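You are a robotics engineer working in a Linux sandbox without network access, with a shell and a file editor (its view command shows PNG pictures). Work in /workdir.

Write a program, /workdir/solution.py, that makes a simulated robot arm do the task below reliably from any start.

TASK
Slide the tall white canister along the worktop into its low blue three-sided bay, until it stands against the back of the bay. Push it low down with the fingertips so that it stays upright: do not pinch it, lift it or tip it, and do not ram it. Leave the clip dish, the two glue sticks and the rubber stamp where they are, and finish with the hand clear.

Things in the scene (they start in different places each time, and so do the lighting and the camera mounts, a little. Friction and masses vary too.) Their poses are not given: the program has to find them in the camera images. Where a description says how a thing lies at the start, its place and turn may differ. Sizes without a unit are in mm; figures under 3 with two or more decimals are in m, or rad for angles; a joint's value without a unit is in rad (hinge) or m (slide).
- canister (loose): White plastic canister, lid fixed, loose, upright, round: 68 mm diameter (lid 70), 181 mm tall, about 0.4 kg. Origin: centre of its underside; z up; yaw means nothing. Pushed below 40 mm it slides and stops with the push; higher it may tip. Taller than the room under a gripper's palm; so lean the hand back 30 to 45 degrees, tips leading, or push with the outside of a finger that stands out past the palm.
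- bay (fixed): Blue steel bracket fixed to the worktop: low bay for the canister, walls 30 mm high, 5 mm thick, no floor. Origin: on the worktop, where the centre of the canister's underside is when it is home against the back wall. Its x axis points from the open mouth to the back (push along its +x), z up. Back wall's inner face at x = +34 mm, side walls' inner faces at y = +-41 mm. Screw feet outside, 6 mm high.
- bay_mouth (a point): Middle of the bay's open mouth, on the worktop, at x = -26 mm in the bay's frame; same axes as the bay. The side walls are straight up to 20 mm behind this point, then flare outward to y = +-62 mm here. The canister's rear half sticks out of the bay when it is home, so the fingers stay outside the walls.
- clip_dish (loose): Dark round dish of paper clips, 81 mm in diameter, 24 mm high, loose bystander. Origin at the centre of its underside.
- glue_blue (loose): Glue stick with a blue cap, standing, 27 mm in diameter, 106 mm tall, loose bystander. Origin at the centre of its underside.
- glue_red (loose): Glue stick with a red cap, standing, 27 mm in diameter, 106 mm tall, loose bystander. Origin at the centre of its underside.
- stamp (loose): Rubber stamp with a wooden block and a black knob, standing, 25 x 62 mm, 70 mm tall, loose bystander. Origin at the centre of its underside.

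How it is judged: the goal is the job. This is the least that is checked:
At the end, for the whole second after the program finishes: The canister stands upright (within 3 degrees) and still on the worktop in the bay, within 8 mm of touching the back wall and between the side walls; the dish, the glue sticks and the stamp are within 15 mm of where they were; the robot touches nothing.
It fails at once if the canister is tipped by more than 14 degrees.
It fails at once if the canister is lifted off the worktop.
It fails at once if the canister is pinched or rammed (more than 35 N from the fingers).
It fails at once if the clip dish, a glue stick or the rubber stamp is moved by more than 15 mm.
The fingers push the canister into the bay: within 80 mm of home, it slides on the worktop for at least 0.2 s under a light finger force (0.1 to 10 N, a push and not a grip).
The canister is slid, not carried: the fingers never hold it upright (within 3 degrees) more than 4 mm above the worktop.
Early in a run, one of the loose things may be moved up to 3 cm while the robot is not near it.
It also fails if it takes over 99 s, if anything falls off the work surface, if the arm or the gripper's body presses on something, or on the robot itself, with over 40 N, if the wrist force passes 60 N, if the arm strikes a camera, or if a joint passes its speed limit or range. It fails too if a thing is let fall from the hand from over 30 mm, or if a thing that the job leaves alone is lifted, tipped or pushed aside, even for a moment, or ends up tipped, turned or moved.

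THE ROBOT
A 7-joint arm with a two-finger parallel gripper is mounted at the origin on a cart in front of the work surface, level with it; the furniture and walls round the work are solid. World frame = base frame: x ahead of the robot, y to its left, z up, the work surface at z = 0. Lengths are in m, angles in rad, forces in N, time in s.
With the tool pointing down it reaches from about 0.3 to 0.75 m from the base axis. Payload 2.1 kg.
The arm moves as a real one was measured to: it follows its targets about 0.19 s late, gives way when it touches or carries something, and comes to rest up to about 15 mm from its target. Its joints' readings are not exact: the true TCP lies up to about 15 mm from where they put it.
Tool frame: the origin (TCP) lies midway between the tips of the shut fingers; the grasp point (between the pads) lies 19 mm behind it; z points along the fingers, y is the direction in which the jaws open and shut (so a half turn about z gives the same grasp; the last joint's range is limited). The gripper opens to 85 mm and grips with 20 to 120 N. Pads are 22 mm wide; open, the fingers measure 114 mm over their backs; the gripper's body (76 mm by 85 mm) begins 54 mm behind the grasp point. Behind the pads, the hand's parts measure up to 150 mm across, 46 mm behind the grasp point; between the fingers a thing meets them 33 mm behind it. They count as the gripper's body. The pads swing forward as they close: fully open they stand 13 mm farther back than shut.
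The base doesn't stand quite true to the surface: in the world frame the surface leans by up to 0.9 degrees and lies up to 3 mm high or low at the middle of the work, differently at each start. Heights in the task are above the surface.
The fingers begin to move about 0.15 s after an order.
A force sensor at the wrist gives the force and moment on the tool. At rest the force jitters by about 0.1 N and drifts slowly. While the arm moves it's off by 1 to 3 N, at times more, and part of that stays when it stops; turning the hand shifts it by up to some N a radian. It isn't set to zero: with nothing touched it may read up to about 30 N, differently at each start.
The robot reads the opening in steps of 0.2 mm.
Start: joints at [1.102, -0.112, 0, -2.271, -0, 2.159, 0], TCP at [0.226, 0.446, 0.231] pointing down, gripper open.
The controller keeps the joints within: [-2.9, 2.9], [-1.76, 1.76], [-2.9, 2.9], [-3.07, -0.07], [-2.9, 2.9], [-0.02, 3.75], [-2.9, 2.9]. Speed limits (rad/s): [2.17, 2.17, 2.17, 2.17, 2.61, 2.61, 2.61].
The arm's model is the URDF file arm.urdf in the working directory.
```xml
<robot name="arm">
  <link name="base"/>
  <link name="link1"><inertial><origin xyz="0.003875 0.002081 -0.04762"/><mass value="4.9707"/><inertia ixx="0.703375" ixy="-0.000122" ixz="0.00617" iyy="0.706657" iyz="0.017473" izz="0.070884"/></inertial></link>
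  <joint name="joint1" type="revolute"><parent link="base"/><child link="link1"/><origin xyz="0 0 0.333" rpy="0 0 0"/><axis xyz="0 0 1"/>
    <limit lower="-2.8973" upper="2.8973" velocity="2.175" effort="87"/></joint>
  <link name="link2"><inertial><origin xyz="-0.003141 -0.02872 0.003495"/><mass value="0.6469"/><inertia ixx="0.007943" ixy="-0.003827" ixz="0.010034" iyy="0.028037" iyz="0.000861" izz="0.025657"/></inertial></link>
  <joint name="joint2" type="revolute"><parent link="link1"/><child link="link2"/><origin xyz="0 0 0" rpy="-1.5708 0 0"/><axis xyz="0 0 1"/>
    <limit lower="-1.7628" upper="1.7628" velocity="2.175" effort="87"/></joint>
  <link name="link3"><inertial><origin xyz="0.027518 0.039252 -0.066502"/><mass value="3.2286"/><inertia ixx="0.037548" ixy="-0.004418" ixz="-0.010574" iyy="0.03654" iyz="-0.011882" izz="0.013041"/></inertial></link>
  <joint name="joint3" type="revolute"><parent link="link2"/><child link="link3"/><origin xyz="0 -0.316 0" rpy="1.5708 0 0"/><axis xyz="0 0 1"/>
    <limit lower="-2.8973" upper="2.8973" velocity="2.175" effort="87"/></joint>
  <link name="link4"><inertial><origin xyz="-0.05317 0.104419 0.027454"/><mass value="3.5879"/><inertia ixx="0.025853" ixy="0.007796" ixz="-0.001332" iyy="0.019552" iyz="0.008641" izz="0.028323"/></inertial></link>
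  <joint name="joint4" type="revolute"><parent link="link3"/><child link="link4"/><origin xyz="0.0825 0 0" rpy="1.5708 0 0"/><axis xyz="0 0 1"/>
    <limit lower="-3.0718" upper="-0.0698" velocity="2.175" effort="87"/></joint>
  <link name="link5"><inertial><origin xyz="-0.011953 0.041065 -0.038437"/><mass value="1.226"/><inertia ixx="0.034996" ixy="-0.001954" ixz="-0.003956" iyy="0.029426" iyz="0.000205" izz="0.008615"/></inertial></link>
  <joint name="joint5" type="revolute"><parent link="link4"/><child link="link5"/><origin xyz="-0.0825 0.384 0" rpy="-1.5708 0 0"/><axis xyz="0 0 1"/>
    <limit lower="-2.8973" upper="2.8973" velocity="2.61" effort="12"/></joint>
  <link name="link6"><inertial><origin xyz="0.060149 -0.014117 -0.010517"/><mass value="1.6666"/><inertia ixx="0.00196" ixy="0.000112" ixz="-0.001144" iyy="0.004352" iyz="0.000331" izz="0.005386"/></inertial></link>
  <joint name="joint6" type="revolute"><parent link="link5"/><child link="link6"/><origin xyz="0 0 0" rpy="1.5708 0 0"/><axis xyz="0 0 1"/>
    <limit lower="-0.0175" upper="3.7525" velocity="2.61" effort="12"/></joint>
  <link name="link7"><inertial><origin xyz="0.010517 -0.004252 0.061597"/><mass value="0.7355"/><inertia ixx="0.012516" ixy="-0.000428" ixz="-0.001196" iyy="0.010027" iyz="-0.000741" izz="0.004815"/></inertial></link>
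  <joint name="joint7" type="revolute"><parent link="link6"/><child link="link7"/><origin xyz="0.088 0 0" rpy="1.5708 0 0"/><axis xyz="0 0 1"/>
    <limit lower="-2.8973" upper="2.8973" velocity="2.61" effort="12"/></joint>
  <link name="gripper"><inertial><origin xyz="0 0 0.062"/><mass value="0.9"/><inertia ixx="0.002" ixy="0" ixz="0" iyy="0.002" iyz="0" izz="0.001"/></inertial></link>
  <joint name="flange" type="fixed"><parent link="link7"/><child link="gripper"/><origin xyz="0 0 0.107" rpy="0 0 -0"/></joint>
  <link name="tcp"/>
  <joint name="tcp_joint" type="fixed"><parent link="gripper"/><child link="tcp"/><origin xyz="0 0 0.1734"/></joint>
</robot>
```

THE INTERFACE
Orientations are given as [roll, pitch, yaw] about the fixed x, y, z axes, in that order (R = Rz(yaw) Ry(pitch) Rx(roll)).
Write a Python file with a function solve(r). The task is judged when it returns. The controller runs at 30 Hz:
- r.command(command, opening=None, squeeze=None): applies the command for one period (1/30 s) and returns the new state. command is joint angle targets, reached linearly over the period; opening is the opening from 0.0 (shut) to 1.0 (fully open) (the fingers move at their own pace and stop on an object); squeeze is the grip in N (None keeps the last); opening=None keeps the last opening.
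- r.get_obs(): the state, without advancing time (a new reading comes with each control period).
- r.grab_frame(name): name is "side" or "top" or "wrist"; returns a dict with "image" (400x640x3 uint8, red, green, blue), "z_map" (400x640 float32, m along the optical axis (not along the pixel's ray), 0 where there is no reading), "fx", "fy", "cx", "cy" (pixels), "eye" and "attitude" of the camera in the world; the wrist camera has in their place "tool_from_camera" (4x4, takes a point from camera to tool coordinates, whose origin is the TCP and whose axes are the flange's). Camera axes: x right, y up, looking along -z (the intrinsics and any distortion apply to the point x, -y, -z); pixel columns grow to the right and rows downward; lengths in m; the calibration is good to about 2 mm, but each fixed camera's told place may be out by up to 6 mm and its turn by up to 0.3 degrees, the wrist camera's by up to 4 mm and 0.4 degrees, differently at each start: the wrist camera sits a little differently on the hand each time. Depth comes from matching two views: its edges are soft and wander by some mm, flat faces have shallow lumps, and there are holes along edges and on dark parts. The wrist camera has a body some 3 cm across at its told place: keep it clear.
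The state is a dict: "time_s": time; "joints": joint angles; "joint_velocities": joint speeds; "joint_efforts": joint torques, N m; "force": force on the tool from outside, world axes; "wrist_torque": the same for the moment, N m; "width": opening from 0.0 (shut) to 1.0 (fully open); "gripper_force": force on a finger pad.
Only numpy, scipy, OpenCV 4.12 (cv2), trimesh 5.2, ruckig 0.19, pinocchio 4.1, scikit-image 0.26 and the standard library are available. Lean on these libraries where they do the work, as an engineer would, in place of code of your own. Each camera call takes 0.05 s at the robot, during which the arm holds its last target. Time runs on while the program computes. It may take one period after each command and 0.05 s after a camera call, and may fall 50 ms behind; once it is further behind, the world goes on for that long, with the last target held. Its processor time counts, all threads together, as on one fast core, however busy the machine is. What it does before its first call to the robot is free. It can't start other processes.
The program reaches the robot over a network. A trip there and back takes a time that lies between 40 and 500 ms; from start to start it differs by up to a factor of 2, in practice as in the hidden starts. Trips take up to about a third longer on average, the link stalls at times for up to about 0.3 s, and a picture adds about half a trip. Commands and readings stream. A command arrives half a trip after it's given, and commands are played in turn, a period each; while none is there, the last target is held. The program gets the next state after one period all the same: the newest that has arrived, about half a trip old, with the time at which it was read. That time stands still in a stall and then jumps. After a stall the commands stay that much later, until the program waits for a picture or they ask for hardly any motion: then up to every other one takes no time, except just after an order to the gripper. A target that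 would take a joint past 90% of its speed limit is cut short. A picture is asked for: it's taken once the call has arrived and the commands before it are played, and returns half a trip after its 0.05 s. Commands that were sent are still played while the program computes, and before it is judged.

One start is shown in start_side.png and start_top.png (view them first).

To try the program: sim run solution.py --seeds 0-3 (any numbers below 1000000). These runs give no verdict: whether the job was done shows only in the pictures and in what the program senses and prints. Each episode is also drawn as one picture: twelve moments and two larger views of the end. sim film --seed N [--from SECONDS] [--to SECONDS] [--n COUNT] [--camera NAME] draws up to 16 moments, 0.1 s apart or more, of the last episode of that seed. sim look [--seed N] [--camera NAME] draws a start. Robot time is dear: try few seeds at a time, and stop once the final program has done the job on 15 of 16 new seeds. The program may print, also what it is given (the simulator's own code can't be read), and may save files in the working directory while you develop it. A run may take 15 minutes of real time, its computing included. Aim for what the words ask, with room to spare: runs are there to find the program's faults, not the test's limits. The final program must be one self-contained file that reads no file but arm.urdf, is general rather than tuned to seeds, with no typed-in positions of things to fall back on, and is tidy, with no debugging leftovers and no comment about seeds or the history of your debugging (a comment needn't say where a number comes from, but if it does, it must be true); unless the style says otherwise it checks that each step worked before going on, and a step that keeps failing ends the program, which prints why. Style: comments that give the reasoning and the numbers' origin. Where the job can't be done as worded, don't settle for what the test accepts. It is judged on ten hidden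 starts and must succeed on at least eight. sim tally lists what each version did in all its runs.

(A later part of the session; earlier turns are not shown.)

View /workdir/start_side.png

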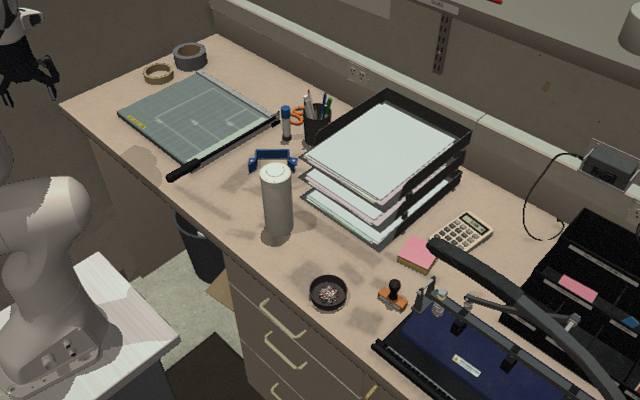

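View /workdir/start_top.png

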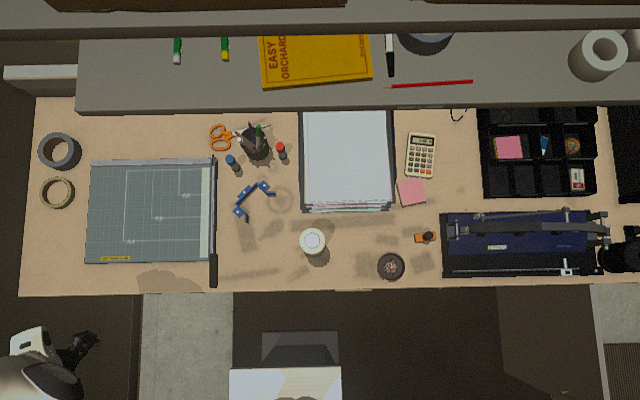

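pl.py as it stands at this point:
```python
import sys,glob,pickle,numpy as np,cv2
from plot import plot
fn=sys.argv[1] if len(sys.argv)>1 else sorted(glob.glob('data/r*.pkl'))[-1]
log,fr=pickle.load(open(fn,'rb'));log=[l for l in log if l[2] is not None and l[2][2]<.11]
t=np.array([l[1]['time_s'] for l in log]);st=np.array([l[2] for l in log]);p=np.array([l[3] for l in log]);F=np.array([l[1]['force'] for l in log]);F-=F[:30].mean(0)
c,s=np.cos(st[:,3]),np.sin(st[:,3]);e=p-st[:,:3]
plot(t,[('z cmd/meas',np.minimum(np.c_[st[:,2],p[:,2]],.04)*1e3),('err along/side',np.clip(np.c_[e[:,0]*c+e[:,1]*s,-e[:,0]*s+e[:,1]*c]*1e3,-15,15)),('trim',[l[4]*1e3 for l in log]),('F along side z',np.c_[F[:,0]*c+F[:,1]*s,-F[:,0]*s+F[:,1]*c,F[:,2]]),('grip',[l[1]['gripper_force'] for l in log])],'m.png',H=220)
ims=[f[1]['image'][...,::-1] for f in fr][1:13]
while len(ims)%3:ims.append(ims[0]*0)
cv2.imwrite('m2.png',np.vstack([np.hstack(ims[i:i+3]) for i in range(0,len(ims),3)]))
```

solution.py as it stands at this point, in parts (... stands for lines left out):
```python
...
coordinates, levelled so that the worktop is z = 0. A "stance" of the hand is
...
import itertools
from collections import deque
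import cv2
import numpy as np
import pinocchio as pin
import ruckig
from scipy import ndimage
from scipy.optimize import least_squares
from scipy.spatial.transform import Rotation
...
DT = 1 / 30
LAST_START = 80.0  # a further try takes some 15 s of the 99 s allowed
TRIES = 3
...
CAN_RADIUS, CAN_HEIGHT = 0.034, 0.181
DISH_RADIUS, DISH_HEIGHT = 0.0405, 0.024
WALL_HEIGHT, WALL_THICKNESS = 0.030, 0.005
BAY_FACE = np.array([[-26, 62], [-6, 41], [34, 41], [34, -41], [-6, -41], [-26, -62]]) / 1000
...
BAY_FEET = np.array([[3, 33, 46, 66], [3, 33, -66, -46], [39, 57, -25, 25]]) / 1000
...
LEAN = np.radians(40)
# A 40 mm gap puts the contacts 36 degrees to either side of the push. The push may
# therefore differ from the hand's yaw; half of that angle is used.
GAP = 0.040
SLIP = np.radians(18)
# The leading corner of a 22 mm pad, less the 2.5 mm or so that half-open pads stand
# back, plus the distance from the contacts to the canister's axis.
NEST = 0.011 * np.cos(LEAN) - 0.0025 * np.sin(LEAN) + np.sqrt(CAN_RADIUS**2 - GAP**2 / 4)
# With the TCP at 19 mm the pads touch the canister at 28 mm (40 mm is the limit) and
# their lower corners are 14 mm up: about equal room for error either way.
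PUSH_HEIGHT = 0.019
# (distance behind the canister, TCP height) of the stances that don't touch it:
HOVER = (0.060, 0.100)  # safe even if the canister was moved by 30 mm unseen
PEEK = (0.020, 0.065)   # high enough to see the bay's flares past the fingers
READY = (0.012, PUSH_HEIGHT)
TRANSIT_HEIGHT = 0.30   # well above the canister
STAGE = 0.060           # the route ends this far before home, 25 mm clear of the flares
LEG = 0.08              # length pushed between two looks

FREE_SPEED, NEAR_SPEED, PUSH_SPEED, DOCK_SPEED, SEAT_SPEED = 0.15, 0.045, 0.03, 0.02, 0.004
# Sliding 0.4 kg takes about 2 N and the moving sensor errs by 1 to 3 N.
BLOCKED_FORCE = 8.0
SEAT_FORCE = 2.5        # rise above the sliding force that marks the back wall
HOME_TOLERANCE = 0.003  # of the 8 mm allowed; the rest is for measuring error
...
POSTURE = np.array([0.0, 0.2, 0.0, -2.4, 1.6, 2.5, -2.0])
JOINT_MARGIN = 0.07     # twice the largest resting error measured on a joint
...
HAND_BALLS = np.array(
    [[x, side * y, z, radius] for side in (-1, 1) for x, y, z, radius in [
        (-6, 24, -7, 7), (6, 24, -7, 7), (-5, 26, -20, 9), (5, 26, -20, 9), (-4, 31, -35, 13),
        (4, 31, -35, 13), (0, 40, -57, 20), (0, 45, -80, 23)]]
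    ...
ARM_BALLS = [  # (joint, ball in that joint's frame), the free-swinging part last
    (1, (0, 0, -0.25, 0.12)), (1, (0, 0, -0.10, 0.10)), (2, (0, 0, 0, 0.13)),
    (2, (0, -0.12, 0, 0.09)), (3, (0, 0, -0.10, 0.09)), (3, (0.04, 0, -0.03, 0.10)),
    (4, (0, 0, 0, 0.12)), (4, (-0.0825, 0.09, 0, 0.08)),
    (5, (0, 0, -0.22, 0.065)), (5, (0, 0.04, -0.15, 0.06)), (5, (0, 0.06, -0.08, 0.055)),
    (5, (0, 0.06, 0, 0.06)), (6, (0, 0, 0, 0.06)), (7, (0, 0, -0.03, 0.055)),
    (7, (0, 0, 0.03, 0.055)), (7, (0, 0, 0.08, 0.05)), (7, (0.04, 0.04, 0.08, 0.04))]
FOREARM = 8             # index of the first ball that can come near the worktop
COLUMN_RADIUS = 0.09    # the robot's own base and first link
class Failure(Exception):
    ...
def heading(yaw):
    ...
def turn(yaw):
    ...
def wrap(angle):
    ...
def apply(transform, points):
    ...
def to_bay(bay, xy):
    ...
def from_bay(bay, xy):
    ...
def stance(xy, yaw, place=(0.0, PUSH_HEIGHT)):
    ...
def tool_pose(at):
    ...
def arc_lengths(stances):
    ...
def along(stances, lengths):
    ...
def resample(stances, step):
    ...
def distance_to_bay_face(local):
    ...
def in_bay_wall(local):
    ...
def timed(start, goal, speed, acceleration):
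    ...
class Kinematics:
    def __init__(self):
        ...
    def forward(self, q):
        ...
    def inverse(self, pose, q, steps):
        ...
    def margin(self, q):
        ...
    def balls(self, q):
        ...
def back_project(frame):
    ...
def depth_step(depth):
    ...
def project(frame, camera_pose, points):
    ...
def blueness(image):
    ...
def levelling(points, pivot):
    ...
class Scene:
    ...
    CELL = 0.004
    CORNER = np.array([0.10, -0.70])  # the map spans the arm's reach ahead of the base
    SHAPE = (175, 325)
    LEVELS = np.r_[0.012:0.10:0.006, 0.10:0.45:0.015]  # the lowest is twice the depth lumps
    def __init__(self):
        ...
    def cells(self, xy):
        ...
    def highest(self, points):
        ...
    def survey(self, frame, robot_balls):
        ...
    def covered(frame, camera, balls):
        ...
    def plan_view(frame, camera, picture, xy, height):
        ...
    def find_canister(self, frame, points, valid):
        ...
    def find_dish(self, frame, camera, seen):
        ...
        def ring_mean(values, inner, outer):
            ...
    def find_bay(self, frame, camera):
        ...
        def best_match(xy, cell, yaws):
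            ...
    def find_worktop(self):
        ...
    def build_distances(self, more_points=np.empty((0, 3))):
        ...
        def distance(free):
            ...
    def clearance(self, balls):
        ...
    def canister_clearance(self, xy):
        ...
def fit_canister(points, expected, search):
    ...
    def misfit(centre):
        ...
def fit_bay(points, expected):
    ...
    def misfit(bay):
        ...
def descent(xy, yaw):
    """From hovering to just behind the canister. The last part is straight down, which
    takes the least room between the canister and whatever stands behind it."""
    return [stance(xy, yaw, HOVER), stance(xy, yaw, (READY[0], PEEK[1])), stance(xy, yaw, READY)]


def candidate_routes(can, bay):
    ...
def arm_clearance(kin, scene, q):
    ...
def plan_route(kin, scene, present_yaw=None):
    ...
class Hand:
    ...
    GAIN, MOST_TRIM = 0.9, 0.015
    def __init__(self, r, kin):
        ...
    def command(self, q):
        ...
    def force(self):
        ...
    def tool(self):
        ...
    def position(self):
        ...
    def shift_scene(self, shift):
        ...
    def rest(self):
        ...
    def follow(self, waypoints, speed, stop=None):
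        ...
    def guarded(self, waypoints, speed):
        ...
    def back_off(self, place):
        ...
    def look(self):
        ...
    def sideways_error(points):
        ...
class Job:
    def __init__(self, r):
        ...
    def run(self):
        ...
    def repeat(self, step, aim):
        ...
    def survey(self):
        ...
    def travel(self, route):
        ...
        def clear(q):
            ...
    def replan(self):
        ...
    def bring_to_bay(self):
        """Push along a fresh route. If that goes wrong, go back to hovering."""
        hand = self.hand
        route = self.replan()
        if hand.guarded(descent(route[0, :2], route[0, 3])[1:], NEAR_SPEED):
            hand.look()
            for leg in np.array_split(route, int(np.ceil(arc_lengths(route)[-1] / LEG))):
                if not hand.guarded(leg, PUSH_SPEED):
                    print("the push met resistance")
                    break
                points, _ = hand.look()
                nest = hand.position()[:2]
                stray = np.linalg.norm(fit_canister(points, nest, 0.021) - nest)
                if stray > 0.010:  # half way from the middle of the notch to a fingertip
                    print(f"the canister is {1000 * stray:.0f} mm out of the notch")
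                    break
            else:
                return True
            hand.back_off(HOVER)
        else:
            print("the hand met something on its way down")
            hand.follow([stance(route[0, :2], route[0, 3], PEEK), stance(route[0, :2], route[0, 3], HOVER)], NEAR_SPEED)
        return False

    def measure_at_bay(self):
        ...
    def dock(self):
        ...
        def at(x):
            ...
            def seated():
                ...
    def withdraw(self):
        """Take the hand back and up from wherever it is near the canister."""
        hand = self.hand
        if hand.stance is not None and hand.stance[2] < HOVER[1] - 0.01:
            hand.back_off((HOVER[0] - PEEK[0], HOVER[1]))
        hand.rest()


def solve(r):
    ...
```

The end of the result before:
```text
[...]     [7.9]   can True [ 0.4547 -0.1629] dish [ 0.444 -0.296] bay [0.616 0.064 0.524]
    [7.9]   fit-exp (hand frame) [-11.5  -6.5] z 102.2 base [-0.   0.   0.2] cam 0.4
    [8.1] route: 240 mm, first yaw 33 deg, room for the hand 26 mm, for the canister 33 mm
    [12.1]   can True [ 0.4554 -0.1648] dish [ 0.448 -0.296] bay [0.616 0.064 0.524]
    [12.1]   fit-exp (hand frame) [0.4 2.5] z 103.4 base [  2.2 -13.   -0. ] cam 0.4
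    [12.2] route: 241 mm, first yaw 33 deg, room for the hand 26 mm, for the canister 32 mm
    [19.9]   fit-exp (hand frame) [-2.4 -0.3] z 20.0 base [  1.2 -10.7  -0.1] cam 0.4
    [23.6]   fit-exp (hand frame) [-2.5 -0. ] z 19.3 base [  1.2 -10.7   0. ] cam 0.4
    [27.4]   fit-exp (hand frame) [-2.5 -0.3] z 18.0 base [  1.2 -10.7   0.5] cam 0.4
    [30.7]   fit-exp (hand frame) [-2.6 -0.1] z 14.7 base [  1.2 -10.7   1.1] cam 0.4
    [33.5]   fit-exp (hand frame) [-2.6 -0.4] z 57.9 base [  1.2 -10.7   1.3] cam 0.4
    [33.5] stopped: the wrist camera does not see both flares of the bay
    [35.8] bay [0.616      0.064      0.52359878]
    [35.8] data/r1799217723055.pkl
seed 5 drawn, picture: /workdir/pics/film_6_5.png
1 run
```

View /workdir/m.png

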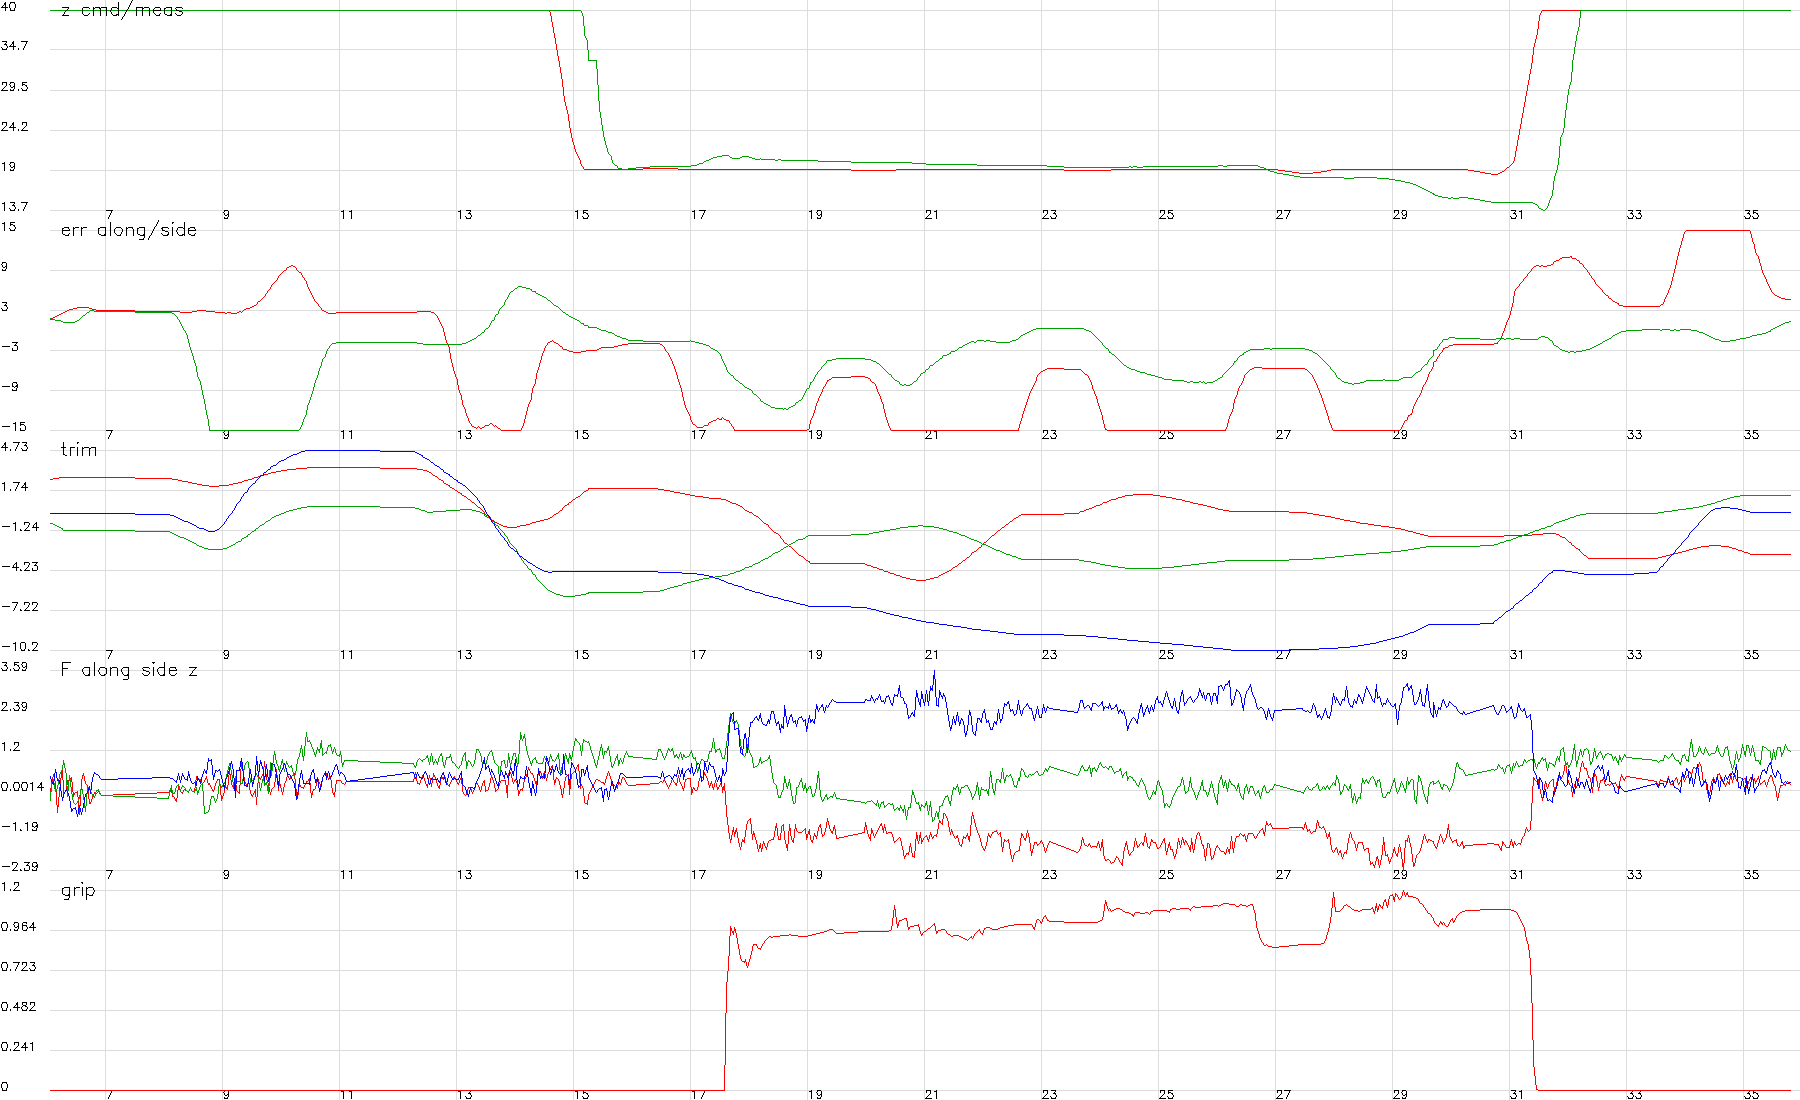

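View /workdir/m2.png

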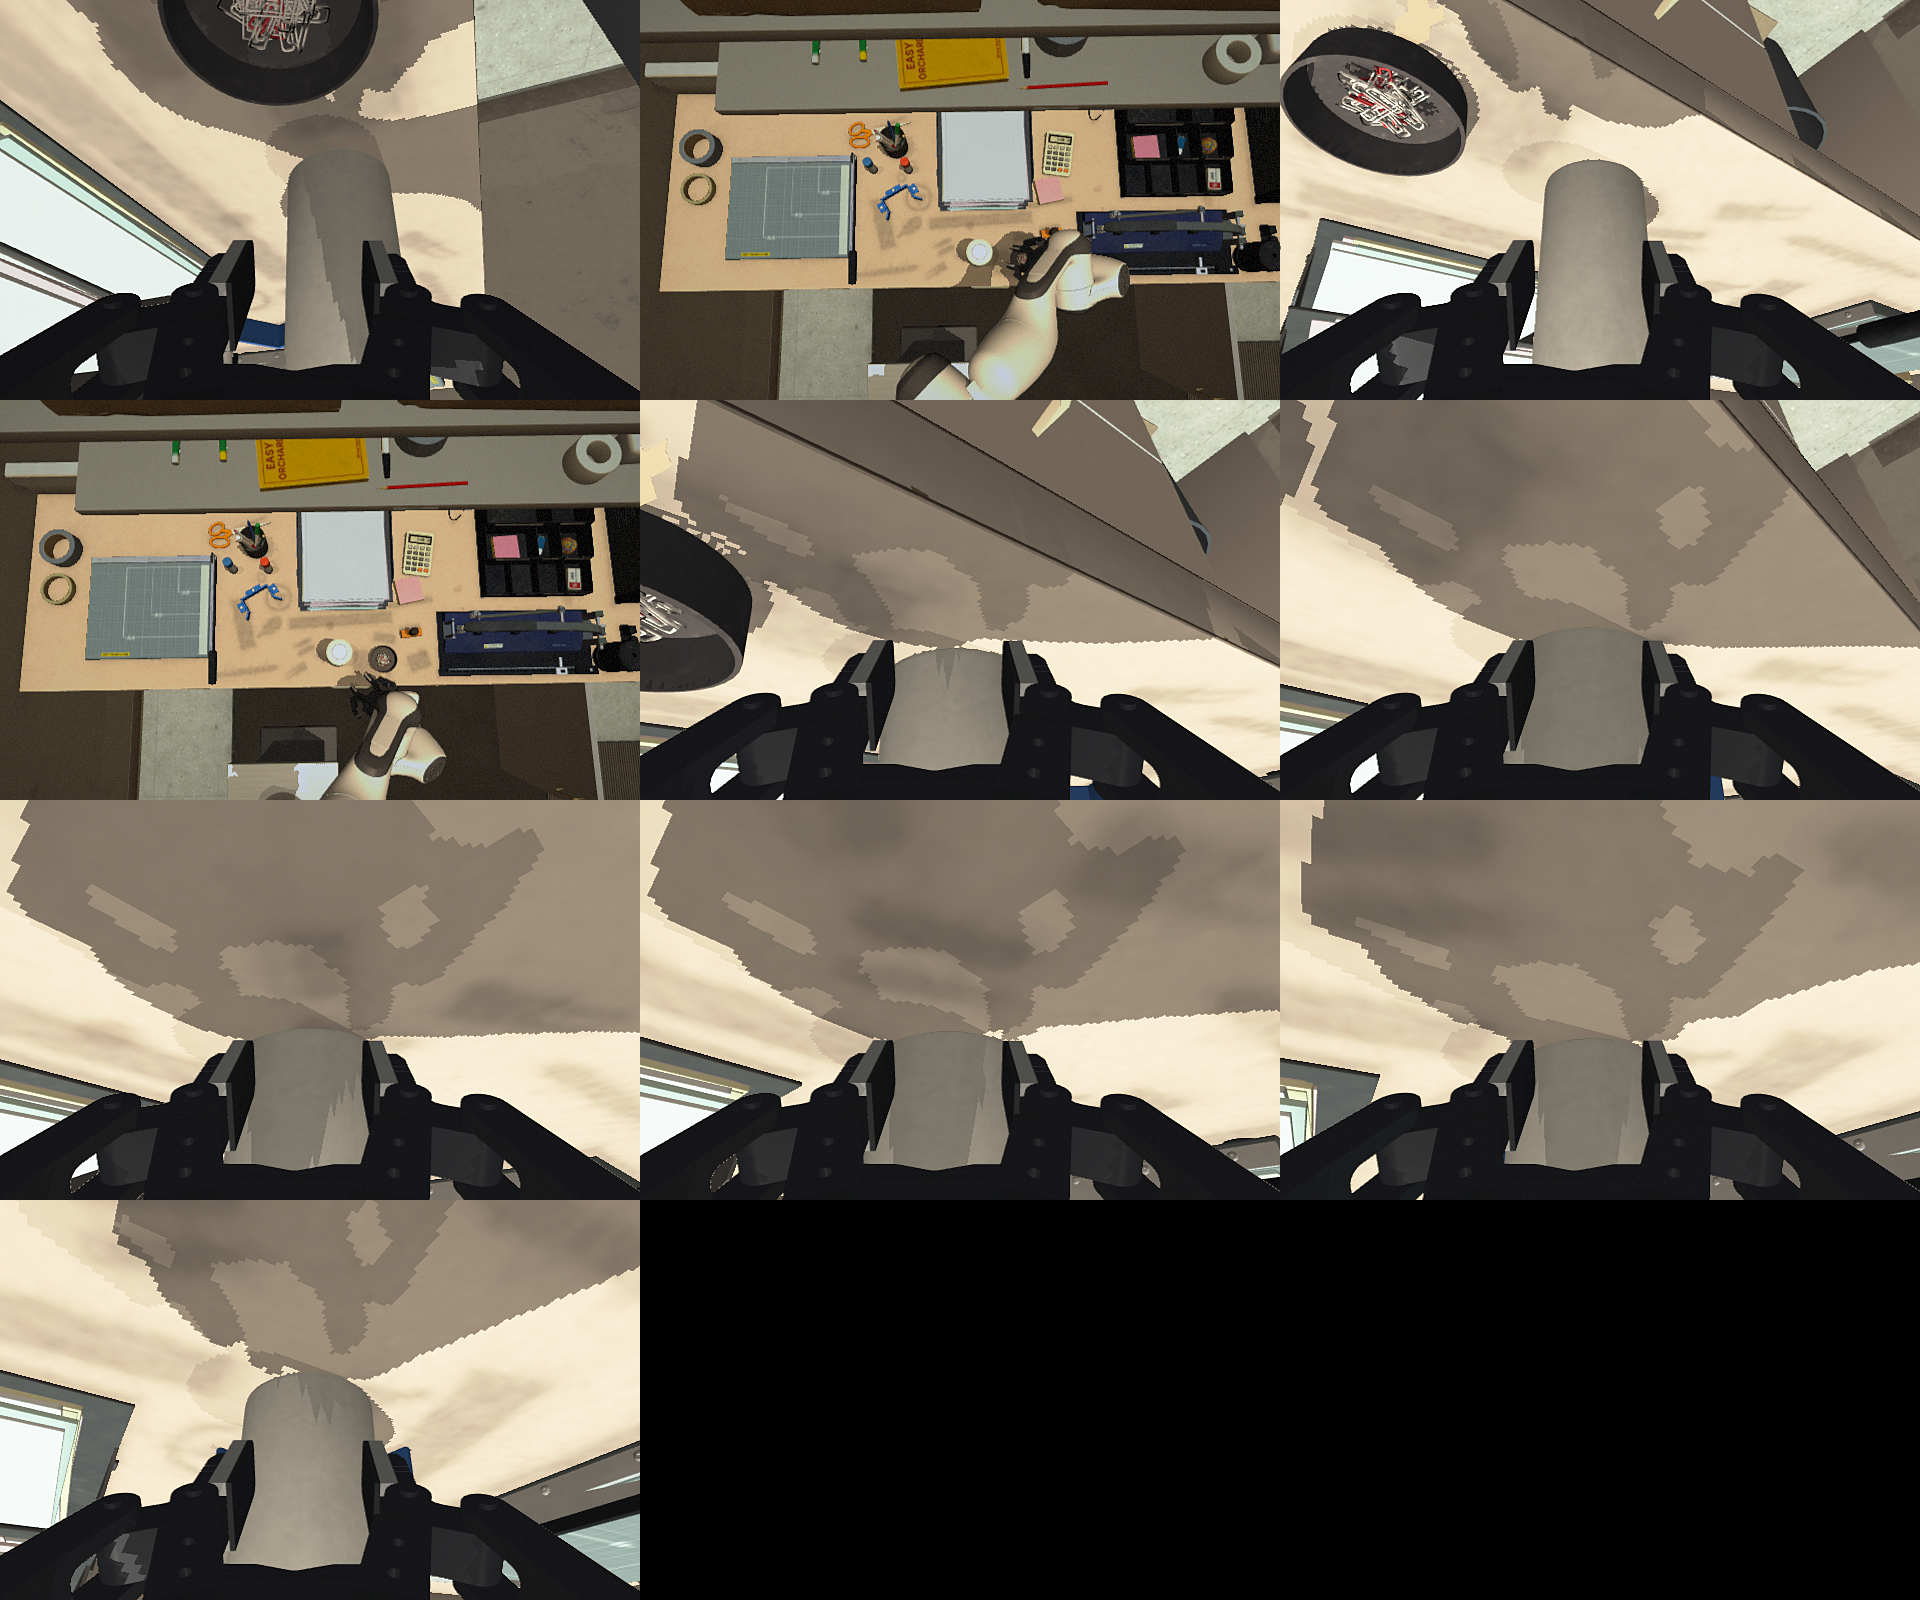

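```bash
cd /workdir; cat > ed.py <<'E'
s=open('solution.py').read()
def rep(a,b):
    global s
    assert s.count(a)==1,a
    s=s.replace(a,b)
def save():open('solution.py','w').write(s)
E
python3 - <<'E'
exec(open('ed.py').read())
rep('''# With the TCP at 19 mm the pads touch the canister at 28 mm (40 mm is the limit) and
# their lower corners are 14 mm up: about equal room for error either way.
PUSH_HEIGHT = 0.019''','''# With the TCP at 20 mm the pads touch the canister at 29 mm (40 mm is the limit) and
# their lower corners are 15 mm up: over 10 mm of room for error either way.
PUSH_HEIGHT = 0.020''')
rep('''PEEK = (0.020, 0.065)   # high enough to see the bay's flares past the fingers
''','''PEEK = (0.020, 0.115)   # high enough to see the bay's flares past the fingers
DROP = (0.012, 0.065)   # from here straight down, well above the dish
''')
rep("stance(xy, yaw, (READY[0], PEEK[1]))","stance(xy, yaw, DROP)")
rep('''        if hand.guarded(descent(route[0, :2], route[0, 3])[1:], NEAR_SPEED):''','''        hover, drop, ready = descent(route[0, :2], route[0, 3])
        if hand.guarded([drop, ready], NEAR_SPEED):''')
rep('''[stance(route[0, :2], route[0, 3], PEEK), stance(route[0, :2], route[0, 3], HOVER)]''','''[drop, hover]''')
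rep('''        if hand.stance is not None and hand.stance[2] < HOVER[1] - 0.01:
            hand.back_off((HOVER[0] - PEEK[0], HOVER[1]))''','''        if hand.stance is not None and hand.stance[2] < CAN_HEIGHT:
            hand.back_off((HOVER[0] - PEEK[0], PEEK[1]))''')
save()
E
cat solution.py wrap.txt > dev.py; sim run dev.py --seeds 8,10; python3 pl.py
```

View /workdir/m.png

View /workdir/m2.png

```text
seed 8: ran (48.68 s, 0.71 s of it while the program computed)
  peaks (forces smoothed over 0.04 s; joint_speed as a share of its limit): {'wrist_N': 5.97, 'joint_speed': 0.41}
  printed:
    [0.6]   can True [ 0.4959 -0.1034] dish [ 0.436 -0.328] bay [0.556 0.085 0.75 ]
    [0.8] route: 165 mm, first yaw 76 deg, room for the hand 37 mm, for the canister 34 mm
    [8.6]   can True [ 0.5116 -0.1004] dish [ 0.436 -0.328] bay [0.556 0.085 0.75 ]
    [8.6]   fit-exp (hand frame) [-8.3 -5.6] z 104.2 base [0.  0.  3.4] cam 2.8
    [8.8] route: 170 mm, first yaw 82 deg, room for the hand 26 mm, for the canister 34 mm
    [17.6]   fit-exp (hand frame) [-0.3 -0.9] z 14.3 base [ 3.4 -9.4  3.4] cam 2.8
    [21.4]   fit-exp (hand frame) [-0.8  0. ] z 21.3 base [ 3.4 -9.4  3.5] cam 2.8
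    [25.5]   fit-exp (hand frame) [-0.6 -0.3] z 19.4 base [ 3.4 -9.4  4.1] cam 2.8
    [29.6]   fit-exp (hand frame) [-0.1 -1.1] z 114.8 base [ 3.4 -9.4  5.1] cam 2.8
    [29.6] canister 67.4 mm from the back wall, -4.1 mm off the bay's axis
    [44.9] stopped: the wrist camera sees no upright canister where it should be
    [47.0] bay [0.55823482 0.08948308 0.75653475]
    [47.0] data/r1799217786451.pkl
seed 10: ran (10.82 s, 0.37 s of it while the program computed)
  peaks (forces smoothed over 0.04 s; joint_speed as a share of its limit): {'wrist_N': 1.7, 'joint_speed': 0.38}
  printed:
    [0.5]   can True [ 0.4547 -0.1885] dish [ 0.492 -0.304] bay [0.602 0.058 0.463]
    [0.7] route: 257 mm, first yaw 49 deg, room for the hand 26 mm, for the canister 32 mm
    [7.3] stopped: the wrist camera does not see the pads half open
    [9.2] bay [0.602      0.058      0.46251225]
    [9.2] data/r1799217762999.pkl
seed 8 drawn, picture: /workdir/pics/film_8_8.png
seed 10 drawn, picture: /workdir/pics/film_8_10.png
2 run
```

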